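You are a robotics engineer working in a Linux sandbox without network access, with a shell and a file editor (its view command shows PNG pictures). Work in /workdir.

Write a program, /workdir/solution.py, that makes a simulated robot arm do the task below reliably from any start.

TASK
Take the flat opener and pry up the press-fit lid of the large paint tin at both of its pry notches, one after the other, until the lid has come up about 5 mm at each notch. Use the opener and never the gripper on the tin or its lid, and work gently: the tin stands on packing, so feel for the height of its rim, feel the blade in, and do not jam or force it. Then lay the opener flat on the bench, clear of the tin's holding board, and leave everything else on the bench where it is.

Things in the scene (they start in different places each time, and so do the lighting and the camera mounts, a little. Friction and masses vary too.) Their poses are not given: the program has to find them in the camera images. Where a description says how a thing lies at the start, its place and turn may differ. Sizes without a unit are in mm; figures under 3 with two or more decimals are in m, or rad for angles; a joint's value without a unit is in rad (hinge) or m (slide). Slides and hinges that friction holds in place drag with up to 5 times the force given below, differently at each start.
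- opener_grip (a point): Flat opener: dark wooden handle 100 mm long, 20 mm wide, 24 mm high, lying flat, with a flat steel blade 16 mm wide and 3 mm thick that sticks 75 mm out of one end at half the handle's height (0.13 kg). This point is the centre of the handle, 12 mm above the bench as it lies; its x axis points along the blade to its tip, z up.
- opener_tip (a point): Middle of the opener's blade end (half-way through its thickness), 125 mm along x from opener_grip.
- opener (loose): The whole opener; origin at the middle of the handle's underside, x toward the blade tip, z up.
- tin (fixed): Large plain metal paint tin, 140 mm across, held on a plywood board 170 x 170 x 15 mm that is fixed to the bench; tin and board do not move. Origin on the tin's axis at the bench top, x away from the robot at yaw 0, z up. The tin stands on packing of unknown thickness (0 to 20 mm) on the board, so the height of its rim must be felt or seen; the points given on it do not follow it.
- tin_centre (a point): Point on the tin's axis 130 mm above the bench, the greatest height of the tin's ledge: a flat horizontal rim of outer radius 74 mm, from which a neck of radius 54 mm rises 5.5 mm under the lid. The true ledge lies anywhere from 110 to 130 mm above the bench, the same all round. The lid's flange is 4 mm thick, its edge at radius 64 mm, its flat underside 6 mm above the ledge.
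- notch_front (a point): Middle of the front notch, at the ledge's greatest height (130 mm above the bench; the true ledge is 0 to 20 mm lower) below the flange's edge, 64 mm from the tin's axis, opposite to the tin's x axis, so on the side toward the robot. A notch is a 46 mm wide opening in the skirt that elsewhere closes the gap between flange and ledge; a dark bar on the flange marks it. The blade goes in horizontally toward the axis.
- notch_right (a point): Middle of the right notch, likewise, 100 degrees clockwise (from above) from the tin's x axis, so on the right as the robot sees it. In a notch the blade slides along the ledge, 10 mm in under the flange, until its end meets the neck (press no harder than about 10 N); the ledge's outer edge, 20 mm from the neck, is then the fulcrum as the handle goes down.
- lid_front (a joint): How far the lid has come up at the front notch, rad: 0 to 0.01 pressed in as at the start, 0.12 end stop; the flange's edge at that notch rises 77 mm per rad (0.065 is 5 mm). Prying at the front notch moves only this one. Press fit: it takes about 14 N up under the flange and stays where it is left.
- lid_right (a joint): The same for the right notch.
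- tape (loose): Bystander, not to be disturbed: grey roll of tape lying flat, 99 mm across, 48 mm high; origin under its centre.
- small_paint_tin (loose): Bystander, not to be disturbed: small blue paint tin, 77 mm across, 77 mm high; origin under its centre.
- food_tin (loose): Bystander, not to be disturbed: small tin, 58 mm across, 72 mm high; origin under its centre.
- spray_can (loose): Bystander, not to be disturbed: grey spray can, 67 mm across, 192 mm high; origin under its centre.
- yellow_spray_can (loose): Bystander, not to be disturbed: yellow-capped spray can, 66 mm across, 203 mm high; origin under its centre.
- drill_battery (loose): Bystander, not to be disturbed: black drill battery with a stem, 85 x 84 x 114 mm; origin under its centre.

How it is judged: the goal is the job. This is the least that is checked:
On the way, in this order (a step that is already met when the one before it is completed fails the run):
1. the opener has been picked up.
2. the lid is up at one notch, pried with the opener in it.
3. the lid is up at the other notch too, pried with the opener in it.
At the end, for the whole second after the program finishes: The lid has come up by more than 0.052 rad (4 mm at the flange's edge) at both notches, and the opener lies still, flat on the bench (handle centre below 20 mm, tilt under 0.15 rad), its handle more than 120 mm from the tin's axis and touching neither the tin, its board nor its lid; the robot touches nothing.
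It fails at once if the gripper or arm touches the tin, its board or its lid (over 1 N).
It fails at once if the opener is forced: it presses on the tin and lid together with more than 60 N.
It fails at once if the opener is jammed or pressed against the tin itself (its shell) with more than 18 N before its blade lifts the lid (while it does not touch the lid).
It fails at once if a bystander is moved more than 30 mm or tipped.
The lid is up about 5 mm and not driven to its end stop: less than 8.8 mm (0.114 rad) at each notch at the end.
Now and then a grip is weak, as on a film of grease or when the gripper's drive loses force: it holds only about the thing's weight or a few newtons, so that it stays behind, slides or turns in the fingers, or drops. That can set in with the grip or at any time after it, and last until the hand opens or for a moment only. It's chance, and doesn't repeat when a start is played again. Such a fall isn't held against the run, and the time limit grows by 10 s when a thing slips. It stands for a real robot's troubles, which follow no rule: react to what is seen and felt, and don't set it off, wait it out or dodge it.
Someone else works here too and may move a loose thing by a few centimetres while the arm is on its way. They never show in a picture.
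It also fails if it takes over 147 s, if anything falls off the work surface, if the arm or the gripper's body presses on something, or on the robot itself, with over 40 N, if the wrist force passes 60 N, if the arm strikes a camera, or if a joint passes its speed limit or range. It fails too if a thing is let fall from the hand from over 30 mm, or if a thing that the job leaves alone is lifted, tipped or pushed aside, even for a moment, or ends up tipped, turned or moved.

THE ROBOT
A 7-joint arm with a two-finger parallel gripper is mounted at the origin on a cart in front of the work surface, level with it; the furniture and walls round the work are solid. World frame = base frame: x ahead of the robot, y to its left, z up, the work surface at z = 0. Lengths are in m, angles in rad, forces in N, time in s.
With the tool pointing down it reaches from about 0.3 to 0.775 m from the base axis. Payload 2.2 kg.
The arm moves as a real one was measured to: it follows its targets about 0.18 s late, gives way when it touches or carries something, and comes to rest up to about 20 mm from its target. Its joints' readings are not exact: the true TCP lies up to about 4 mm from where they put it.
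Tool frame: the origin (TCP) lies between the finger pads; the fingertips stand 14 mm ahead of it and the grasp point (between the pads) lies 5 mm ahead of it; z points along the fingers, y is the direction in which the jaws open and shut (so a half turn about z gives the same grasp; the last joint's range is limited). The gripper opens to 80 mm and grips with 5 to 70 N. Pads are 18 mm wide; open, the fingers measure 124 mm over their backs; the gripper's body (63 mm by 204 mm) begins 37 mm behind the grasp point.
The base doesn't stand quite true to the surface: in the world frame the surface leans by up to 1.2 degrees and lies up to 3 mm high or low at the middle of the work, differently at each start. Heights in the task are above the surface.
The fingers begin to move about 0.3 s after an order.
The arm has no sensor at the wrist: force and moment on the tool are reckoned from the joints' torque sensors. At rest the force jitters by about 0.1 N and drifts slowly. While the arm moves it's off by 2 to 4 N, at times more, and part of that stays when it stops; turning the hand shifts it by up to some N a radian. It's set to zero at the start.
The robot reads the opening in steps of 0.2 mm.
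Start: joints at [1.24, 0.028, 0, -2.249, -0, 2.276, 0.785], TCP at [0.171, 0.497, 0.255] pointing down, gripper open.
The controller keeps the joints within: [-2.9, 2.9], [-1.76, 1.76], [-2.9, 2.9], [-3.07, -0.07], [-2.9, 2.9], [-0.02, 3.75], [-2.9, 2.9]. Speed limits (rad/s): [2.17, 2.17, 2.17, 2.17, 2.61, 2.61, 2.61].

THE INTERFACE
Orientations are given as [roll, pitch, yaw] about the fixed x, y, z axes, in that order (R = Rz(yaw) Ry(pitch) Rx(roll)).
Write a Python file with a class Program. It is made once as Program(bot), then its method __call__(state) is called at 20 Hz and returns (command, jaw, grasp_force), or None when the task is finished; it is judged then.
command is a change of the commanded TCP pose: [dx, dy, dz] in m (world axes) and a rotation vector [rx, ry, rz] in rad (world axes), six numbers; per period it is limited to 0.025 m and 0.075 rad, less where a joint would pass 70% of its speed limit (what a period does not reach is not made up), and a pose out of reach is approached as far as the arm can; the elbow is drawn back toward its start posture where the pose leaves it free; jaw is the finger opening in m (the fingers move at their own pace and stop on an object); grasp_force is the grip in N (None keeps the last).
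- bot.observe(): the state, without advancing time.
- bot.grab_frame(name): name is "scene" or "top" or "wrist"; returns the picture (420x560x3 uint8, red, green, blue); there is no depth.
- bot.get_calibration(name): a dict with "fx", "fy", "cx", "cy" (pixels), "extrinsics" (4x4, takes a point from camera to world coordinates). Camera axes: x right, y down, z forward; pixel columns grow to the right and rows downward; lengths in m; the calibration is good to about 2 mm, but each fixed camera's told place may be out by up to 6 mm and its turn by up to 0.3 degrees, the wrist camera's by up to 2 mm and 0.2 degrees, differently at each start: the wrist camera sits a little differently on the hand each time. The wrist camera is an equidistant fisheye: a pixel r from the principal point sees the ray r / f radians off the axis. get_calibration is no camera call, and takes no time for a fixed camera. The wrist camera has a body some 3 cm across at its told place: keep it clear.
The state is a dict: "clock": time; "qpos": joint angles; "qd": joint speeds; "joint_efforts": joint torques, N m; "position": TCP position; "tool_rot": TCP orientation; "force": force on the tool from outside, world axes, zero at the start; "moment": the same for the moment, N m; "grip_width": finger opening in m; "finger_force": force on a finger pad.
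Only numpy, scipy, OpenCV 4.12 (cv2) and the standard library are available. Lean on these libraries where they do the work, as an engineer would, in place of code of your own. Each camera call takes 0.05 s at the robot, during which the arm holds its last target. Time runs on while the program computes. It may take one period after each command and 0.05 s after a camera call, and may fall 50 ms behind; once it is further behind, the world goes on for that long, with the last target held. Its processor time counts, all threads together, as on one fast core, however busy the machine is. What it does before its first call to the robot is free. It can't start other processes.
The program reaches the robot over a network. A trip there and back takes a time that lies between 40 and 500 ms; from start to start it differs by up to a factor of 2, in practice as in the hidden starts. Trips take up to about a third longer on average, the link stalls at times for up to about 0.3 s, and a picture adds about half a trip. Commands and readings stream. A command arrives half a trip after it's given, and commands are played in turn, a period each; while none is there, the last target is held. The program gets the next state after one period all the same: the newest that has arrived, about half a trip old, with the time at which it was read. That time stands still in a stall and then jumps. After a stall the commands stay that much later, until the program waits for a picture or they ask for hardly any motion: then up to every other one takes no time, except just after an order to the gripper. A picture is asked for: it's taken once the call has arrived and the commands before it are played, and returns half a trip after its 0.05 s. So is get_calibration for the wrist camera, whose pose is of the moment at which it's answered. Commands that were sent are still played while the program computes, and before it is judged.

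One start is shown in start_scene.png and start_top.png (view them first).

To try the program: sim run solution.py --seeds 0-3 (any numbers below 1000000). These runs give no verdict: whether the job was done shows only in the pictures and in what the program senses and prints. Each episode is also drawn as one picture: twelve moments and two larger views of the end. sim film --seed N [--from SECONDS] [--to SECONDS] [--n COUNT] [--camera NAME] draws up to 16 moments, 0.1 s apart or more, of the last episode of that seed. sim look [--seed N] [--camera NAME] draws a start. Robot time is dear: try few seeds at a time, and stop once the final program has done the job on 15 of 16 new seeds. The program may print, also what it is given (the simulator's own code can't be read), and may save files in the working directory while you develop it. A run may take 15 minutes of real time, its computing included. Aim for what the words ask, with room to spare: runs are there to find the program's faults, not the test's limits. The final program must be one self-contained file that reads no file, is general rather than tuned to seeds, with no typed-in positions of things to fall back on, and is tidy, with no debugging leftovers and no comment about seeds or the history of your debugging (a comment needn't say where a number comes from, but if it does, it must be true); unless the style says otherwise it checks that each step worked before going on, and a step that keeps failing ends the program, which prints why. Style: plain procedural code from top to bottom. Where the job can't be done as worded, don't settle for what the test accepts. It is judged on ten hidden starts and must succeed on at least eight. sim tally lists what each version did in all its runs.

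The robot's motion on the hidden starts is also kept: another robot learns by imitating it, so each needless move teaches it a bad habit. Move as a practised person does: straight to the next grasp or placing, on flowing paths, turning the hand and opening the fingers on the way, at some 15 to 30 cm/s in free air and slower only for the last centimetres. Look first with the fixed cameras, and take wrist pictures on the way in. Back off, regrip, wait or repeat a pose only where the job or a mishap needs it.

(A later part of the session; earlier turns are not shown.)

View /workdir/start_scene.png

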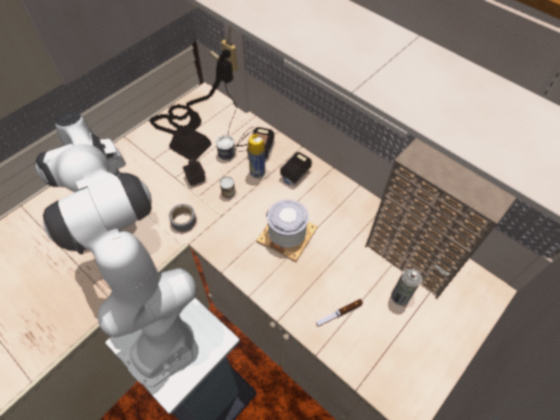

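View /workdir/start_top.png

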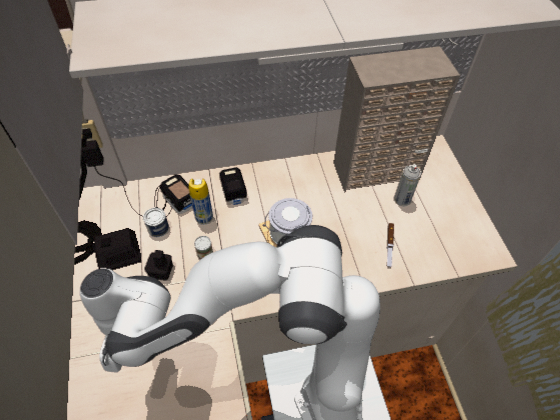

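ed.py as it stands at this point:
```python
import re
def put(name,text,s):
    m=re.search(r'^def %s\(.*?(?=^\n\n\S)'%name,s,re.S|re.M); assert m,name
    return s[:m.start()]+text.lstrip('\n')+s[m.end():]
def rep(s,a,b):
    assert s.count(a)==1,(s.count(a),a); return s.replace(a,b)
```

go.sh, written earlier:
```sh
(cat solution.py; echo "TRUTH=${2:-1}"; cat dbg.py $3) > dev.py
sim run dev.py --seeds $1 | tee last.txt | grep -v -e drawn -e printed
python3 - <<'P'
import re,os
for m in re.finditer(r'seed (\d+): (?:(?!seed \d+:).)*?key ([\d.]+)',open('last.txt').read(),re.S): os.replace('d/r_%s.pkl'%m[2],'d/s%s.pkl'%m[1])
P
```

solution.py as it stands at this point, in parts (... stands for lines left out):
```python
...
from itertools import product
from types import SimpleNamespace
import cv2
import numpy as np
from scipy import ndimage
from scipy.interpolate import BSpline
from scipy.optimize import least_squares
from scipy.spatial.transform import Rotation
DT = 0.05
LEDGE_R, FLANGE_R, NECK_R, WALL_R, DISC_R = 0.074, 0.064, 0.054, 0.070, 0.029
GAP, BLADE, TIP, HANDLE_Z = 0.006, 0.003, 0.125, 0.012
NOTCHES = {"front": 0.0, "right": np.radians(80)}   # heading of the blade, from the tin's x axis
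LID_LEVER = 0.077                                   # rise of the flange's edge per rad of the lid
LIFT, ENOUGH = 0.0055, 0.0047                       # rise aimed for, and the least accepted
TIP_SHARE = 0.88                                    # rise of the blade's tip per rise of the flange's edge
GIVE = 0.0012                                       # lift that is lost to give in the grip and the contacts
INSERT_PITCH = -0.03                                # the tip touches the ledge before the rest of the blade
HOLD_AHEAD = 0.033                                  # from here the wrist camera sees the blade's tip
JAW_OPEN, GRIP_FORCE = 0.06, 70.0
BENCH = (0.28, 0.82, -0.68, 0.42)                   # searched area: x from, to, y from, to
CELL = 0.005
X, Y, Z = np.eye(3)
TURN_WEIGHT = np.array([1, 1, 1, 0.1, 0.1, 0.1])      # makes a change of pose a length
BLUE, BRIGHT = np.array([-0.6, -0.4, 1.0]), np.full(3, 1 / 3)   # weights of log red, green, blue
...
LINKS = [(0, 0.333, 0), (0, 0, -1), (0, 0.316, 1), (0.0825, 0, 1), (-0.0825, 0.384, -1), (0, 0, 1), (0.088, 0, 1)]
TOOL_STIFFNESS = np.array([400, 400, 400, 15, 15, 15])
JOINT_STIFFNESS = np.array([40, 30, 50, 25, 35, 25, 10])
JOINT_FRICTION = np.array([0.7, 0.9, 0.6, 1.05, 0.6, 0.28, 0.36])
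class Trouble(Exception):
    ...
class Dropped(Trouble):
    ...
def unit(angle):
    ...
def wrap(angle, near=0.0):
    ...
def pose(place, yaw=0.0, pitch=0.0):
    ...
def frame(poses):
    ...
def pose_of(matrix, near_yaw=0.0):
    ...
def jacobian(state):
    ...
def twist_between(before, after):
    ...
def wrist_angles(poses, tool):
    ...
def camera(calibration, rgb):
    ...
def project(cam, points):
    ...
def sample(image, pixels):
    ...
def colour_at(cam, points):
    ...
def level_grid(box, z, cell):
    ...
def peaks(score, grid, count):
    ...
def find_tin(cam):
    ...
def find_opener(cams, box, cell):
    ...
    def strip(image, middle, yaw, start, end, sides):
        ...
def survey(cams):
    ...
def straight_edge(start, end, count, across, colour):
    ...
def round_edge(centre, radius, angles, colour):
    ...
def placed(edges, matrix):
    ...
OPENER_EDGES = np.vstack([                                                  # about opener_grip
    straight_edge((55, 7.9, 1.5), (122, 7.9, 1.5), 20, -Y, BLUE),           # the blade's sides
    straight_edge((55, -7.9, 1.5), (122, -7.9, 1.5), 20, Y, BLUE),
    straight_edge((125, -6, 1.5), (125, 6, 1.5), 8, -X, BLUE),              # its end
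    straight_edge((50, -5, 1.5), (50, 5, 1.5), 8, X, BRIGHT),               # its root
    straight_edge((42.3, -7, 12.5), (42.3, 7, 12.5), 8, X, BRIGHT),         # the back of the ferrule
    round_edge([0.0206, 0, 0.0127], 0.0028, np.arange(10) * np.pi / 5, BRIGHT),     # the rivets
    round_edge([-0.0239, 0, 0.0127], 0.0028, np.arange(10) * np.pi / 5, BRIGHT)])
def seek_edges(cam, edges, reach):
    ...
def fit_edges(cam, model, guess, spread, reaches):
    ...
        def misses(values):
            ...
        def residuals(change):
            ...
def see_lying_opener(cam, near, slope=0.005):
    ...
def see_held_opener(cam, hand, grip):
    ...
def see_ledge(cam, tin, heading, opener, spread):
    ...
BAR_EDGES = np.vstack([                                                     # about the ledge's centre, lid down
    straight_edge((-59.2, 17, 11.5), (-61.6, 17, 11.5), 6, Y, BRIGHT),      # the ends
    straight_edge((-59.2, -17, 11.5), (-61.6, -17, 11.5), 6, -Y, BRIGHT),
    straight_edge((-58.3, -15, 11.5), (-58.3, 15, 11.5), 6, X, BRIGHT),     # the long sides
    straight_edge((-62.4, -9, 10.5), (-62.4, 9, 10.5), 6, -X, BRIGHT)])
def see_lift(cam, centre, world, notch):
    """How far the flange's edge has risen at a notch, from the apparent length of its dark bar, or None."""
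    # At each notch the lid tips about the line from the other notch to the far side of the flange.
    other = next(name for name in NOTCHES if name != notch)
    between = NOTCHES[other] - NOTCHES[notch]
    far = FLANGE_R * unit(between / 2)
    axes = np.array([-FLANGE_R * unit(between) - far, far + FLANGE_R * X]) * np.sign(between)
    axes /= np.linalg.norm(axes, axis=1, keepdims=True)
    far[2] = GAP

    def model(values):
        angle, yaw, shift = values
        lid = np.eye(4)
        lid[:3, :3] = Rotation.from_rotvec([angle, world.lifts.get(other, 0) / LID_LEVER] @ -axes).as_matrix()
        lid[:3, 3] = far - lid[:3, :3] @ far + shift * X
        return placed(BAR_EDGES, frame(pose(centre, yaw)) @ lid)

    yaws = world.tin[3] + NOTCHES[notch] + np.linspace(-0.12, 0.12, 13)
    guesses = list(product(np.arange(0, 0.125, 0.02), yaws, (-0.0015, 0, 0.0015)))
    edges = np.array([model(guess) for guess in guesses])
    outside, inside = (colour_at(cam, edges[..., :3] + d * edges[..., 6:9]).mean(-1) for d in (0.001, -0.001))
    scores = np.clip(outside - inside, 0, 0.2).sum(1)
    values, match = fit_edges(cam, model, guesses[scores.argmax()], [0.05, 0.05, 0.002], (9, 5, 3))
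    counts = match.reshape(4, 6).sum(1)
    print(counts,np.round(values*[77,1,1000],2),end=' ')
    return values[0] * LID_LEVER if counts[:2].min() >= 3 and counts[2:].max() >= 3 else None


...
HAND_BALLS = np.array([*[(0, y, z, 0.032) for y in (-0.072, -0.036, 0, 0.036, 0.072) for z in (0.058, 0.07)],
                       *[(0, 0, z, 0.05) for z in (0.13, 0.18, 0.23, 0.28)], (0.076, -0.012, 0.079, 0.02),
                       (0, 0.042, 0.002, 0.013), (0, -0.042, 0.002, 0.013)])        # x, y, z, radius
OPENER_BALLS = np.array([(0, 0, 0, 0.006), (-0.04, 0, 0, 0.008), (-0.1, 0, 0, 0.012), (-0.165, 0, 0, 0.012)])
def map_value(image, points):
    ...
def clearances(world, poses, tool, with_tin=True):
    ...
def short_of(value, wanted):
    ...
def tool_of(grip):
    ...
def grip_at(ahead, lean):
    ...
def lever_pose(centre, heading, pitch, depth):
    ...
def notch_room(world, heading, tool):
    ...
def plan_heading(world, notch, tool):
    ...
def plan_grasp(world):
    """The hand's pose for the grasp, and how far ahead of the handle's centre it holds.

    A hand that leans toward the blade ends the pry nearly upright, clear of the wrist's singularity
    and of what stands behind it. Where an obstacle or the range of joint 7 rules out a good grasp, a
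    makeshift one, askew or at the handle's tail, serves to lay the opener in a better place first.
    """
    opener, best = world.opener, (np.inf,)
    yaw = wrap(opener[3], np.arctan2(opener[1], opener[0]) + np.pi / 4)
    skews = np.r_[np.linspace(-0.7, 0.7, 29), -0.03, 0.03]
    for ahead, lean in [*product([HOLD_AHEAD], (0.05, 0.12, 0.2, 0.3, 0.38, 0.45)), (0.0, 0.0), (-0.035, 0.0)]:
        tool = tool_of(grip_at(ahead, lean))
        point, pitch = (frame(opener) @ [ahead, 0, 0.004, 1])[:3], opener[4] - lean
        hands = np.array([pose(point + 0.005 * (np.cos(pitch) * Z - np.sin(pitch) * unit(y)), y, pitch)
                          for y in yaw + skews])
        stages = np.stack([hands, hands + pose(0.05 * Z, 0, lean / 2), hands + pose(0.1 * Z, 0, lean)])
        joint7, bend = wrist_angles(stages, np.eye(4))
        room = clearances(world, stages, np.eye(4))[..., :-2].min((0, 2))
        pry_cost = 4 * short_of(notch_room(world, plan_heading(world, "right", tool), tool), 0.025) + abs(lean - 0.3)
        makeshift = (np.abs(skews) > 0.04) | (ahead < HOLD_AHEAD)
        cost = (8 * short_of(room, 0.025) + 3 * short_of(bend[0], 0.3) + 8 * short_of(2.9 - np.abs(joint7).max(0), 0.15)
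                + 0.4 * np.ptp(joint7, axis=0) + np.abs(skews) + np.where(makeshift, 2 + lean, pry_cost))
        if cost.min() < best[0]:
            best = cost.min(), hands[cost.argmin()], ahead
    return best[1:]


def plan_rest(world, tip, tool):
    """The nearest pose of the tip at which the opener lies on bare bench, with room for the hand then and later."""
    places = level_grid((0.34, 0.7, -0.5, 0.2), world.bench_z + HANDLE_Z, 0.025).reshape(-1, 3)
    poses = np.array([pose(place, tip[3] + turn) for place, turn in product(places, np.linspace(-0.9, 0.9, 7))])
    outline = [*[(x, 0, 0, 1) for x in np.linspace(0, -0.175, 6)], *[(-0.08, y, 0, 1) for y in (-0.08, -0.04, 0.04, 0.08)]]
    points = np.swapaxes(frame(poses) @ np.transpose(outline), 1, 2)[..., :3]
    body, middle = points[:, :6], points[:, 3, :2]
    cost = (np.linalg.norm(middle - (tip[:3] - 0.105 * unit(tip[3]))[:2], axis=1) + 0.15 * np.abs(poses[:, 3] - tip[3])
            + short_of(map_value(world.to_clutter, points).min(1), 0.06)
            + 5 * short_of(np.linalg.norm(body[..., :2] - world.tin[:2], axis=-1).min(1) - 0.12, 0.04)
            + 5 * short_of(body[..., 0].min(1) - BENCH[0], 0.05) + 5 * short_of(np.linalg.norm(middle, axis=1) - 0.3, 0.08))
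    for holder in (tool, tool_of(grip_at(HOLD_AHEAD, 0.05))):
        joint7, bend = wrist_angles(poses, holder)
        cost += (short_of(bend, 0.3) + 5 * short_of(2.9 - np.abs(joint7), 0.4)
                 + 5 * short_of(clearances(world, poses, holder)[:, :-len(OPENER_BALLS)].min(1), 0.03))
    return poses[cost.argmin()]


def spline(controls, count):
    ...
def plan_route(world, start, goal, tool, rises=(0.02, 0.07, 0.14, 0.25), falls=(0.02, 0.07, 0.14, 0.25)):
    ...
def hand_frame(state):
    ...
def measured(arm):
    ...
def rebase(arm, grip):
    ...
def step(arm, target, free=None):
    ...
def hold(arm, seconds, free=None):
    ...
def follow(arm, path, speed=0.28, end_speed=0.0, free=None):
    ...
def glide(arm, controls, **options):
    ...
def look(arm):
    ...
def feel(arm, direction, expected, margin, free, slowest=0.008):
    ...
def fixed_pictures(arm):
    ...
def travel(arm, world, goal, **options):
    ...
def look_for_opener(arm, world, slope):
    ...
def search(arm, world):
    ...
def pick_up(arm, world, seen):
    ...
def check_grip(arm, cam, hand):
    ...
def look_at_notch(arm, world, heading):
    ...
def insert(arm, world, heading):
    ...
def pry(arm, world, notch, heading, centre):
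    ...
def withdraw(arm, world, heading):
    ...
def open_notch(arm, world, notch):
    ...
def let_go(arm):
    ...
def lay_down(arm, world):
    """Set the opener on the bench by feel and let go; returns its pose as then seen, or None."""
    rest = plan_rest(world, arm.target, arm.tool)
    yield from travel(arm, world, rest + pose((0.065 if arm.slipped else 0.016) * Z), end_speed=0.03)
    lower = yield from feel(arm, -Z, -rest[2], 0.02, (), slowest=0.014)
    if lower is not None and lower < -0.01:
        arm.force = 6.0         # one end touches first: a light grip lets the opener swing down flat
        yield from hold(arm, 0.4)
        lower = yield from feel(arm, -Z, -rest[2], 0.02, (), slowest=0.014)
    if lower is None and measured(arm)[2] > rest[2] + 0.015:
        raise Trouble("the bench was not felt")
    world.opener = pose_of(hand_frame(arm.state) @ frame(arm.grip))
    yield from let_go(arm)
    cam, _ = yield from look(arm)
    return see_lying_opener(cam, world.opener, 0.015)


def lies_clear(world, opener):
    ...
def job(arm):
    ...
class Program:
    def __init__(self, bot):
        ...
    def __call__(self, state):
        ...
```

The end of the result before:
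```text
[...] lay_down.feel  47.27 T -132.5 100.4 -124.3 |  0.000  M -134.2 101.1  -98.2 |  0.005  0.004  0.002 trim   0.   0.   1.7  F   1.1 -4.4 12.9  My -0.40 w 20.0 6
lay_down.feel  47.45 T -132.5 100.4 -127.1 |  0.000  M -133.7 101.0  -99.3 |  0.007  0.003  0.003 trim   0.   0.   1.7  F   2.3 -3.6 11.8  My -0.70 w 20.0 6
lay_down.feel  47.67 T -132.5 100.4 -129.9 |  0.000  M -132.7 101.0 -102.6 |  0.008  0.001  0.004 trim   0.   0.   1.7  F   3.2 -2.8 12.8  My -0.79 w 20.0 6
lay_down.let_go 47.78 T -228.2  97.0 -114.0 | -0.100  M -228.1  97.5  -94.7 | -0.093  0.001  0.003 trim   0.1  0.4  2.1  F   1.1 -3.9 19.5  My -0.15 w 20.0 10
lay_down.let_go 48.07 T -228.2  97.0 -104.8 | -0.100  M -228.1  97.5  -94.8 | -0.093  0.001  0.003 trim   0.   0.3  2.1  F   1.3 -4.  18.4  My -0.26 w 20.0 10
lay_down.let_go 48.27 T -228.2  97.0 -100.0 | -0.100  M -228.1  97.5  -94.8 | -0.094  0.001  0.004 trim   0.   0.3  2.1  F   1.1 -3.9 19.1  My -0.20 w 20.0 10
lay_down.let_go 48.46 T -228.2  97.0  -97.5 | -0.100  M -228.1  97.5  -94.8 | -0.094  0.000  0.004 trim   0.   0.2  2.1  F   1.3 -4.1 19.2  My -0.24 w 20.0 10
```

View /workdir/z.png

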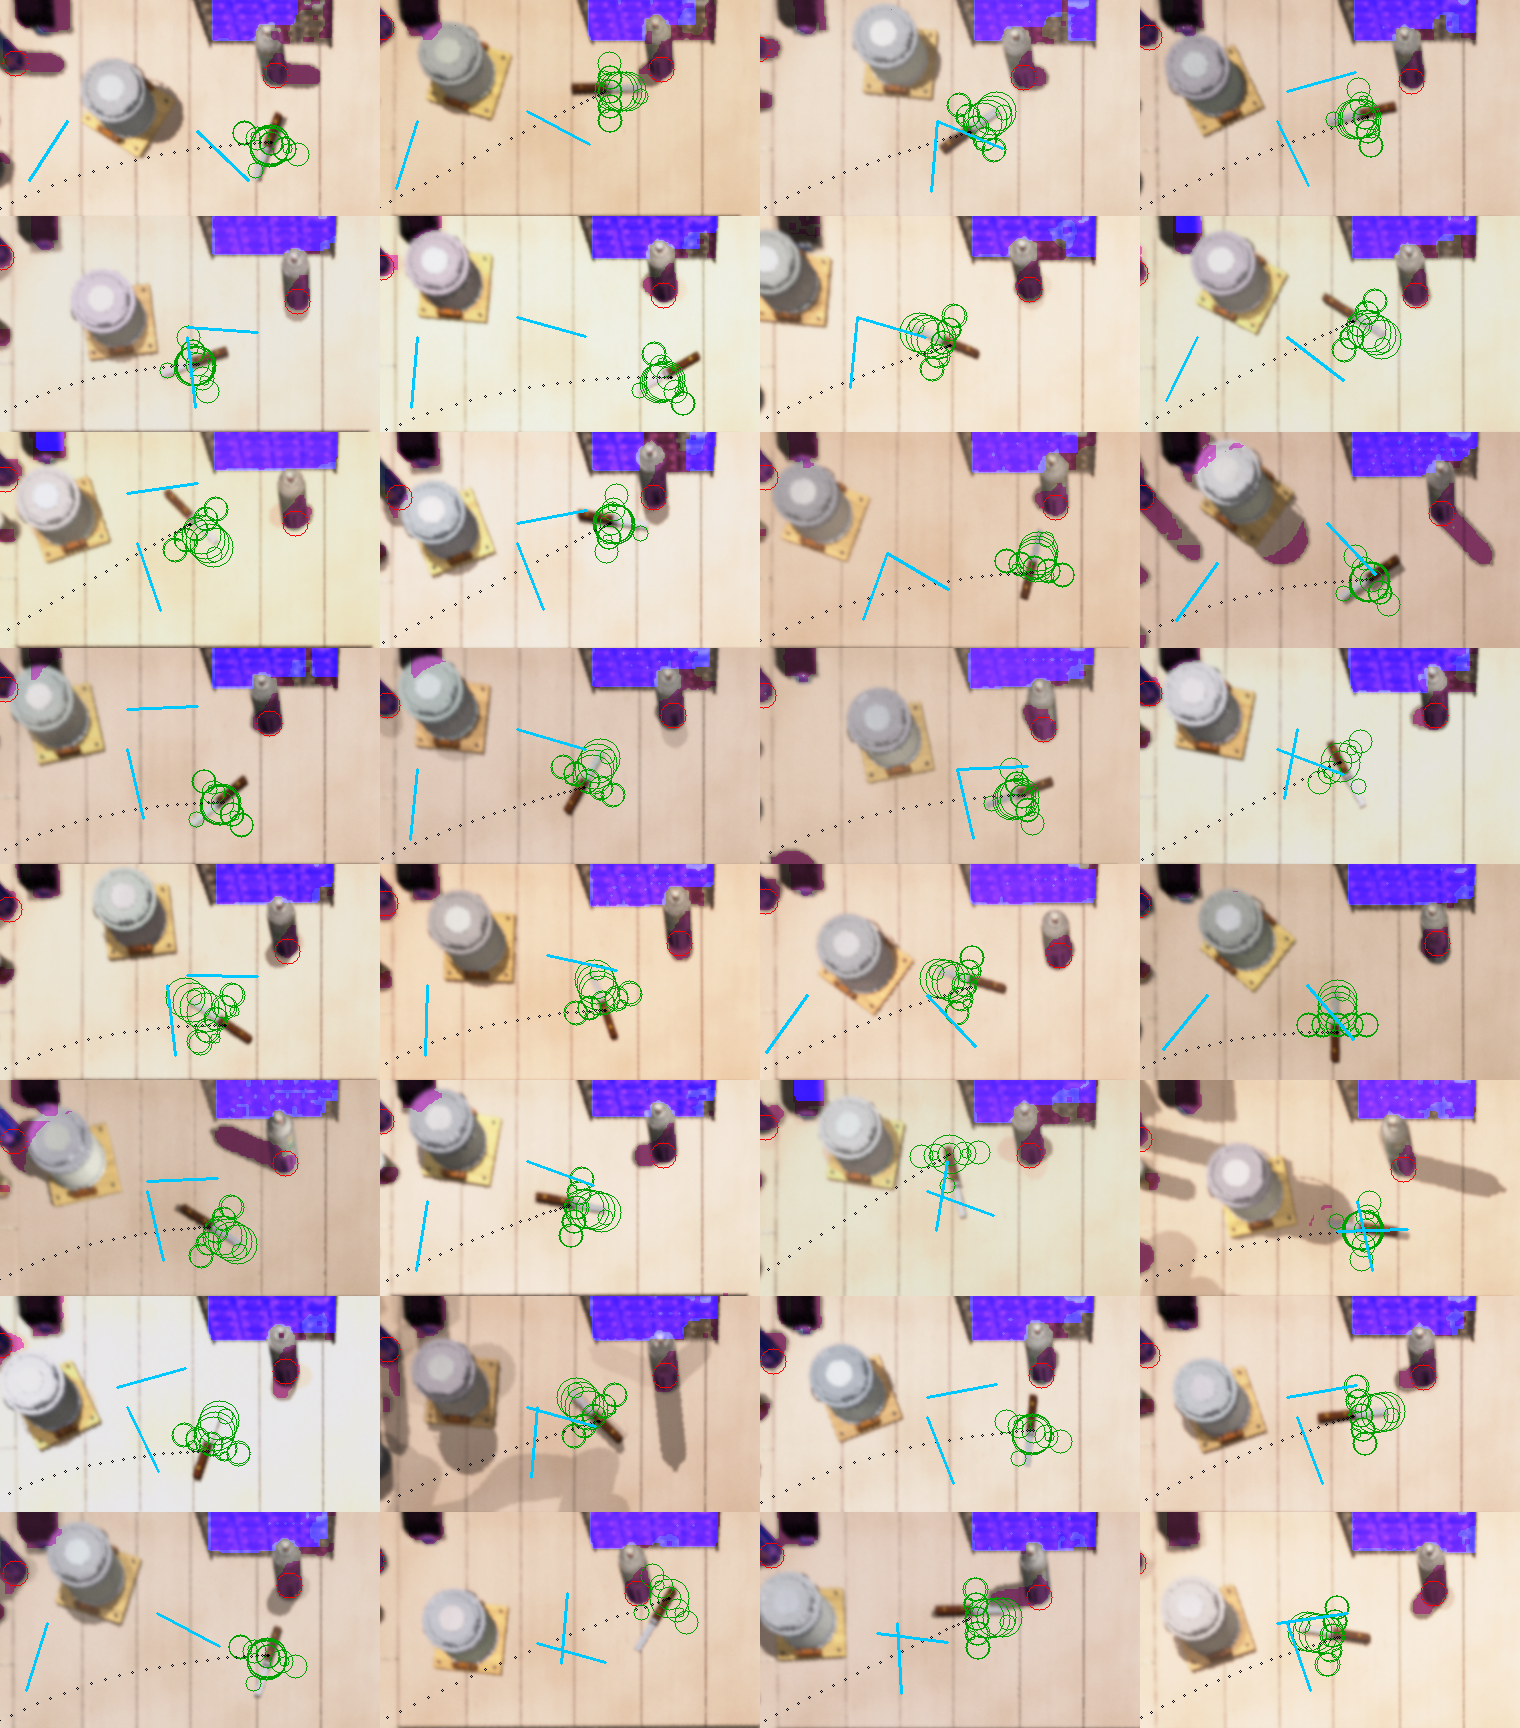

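```bash
cd /workdir; python3 - <<'E'
from ed import *
s=open('solution.py').read()
s=rep(s,"(0.0, 0.0), (-0.035, 0.0)]","(0.0, 0.0), (-0.035, 0.0), (-0.035, -0.3)]")
s=rep(s,"2 + lean, pry_cost","2 + abs(lean), pry_cost")
s=rep(s,"    print(counts,np.round(values*[77,1,1000],2),end=' ')\n","")
s=rep(s,'''    yield from travel(arm, world, rest + pose((0.065 if arm.slipped else 0.016) * Z), end_speed=0.03)
    lower = yield from feel(arm, -Z, -rest[2], 0.02, (), slowest=0.014)
    if lower is not None and lower < -0.01:''','''    yield from travel(arm, world, rest + pose((0.065 if arm.slipped else 0.02) * Z), end_speed=0.03)
    lower = yield from feel(arm, -Z, -rest[2], 0.028, (), slowest=0.014)
    if arm.slipped and lower is not None and lower < -0.01:''')
s=rep(s,"lower = yield from feel(arm, -Z, -rest[2], 0.02, (), slowest=0.014)","lower = yield from feel(arm, -Z, -rest[2], 0.028, (), slowest=0.014)")
s=rep(s,"world.bench_z + HANDLE_Z, 0.025)","max(world.bench_z, 0) + HANDLE_Z, 0.025)")
open('solution.py','w').write(s)
E
python3 t11.py | sed -n 30p; sh go.sh 2,3,5 1
```

```text
29 -0.035 [ 0.573 -0.435  2.587] skew -0.40 lean -0.00 L 0.160 room -0.009 pry 0.132 sh 0.00 [-2.047  0.879] [0.162 0.016 0.012 0.03 ]
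seed 2: ran (53.19 s, 0.44 s of it while the program computed)
  peaks (forces smoothed over 0.04 s; joint_speed as a share of its limit): {'wrist_N': 19.86, 'joint_speed': 0.71}; upsets: ['opener was moved 19 mm at 5.1 s']
    DBG right [ 0.4  1.  -4.7] [0.4 2.5 1.1] 1.1 lift 1.9 felt 2.9 depth 21.3 pitch 0.42 extra 1.0
    DBG right [-0.5  0.1 -3.5] [-0.4  3.3  0.4] 1.1 lift 4.9 felt 5.0 depth 20.9 pitch 0.58 extra 7.0
    DBG front [ 1.5 -1.2 84.4] [-0.4  3.  -0.1] -0.6 lift 5.0 felt -1.9 depth 20.1 pitch 0.45 extra 14.9
    Done. The lid is up by 4.9 mm (right), 5.0 mm (front)
    done at 44.3 lag 9
    after right [ 5.3  0.3 -2.7] 0.0052021620399354
    after front [ 0.1  2.4 -0.5] 0.005792187343337122
    key 1.4244
seed 3: ran (59.14 s, 0.45 s of it while the program computed)
  peaks (forces smoothed over 0.04 s; joint_speed as a share of its limit): {'wrist_N': 17.37, 'joint_speed': 0.53}; upsets: ['opener was moved 25 mm at 5.6 s']
    DBG right [ 0.3 -0.2 19.2] [-0.3  0.6  0.6] 1.8 lift 3.1 felt 3.9 depth 20.4 pitch 0.46 extra 5.5
    DBG right [ 0.  -0.4 25.1] [-0.2  0.   0.4] 1.8 lift None felt 5.2 depth 20.7 pitch 0.57 extra 15.4
    DBG front [-0.4 -2.4 41. ] [-0.   4.1  0.9] 0.4 lift 2.8 felt 4.5 depth 23.4 pitch 0.40 extra 0.0
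    DBG front [ 1.  -0.7 52.9] [-0.1  4.8  0.9] 0.4 lift 6.2 felt 4.7 depth 24.5 pitch 0.49 extra 0.0
    Done. The lid is up by 5.2 mm (right), 6.2 mm (front)
    done at 50.5 lag 14
    after right [ 1.4  5.1 -0.7] 0.005751840833506916
    after front [-0.2  2.6  0.8] 0.004287905805690745
    key 1.4203
seed 5: ran (74.51 s, 0.45 s of it while the program computed)
  peaks (forces smoothed over 0.04 s; joint_speed as a share of its limit): {'wrist_N': 20.63, 'joint_speed': 0.54}
    DBG right [-2.1 -2.1 -2.7] [-0.8  2.5  0.6] 0.8 lift 2.3 felt 3.5 depth 20.8 pitch 0.43 extra 4.9
    DBG right [ 0.  -1.1 27.2] [-1.3  3.3  0.7] 0.8 lift 4.6 felt 5.3 depth 21.2 pitch 0.57 extra 12.4
    DBG right [-0.  -0.4 16.5] [-1.3  3.2  0.7] 0.8 lift 4.6 felt 5.2 depth 21.2 pitch 0.57 extra 16.0
    At 27.2 s: the lid does not come up.
    DBG right [-2.3 -2.  -8.6] [-0.9  2.3  0.9] 0.4 lift 4.4 felt 4.9 depth 25.3 pitch 0.40 extra 0.0
    DBG right [-2.3 -2.  -7.7] [-0.9  2.3  1. ] 0.4 lift 4.4 felt 4.9 depth 25.3 pitch 0.40 extra 4.0
    DBG right [-1.8 -1.7 -4.8] [-0.9  2.3  1. ] 0.4 lift 4.7 felt 6.0 depth 25.4 pitch 0.44 extra 0.0
    DBG front [ 0.6  0.3 18.3] [-1.   4.6  0.7] -0.8 lift 3.2 felt 3.8 depth 20.5 pitch 0.44 extra 4.3
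    DBG front [  1.2  -3.4 122. ] [-1.4  5.6  0.9] -0.8 lift 6.4 felt -0.6 depth 20.5 pitch 0.55 extra 13.5
    Done. The lid is up by 4.7 mm (right), 6.4 mm (front)
    done at 65.6 lag 12
    after right [ 3.1  5.7 -2.8] 0.004830520715819804
    after front [-0.1  2.6  0.4] 0.006632646638722101
    key 1.4180
3 run
```

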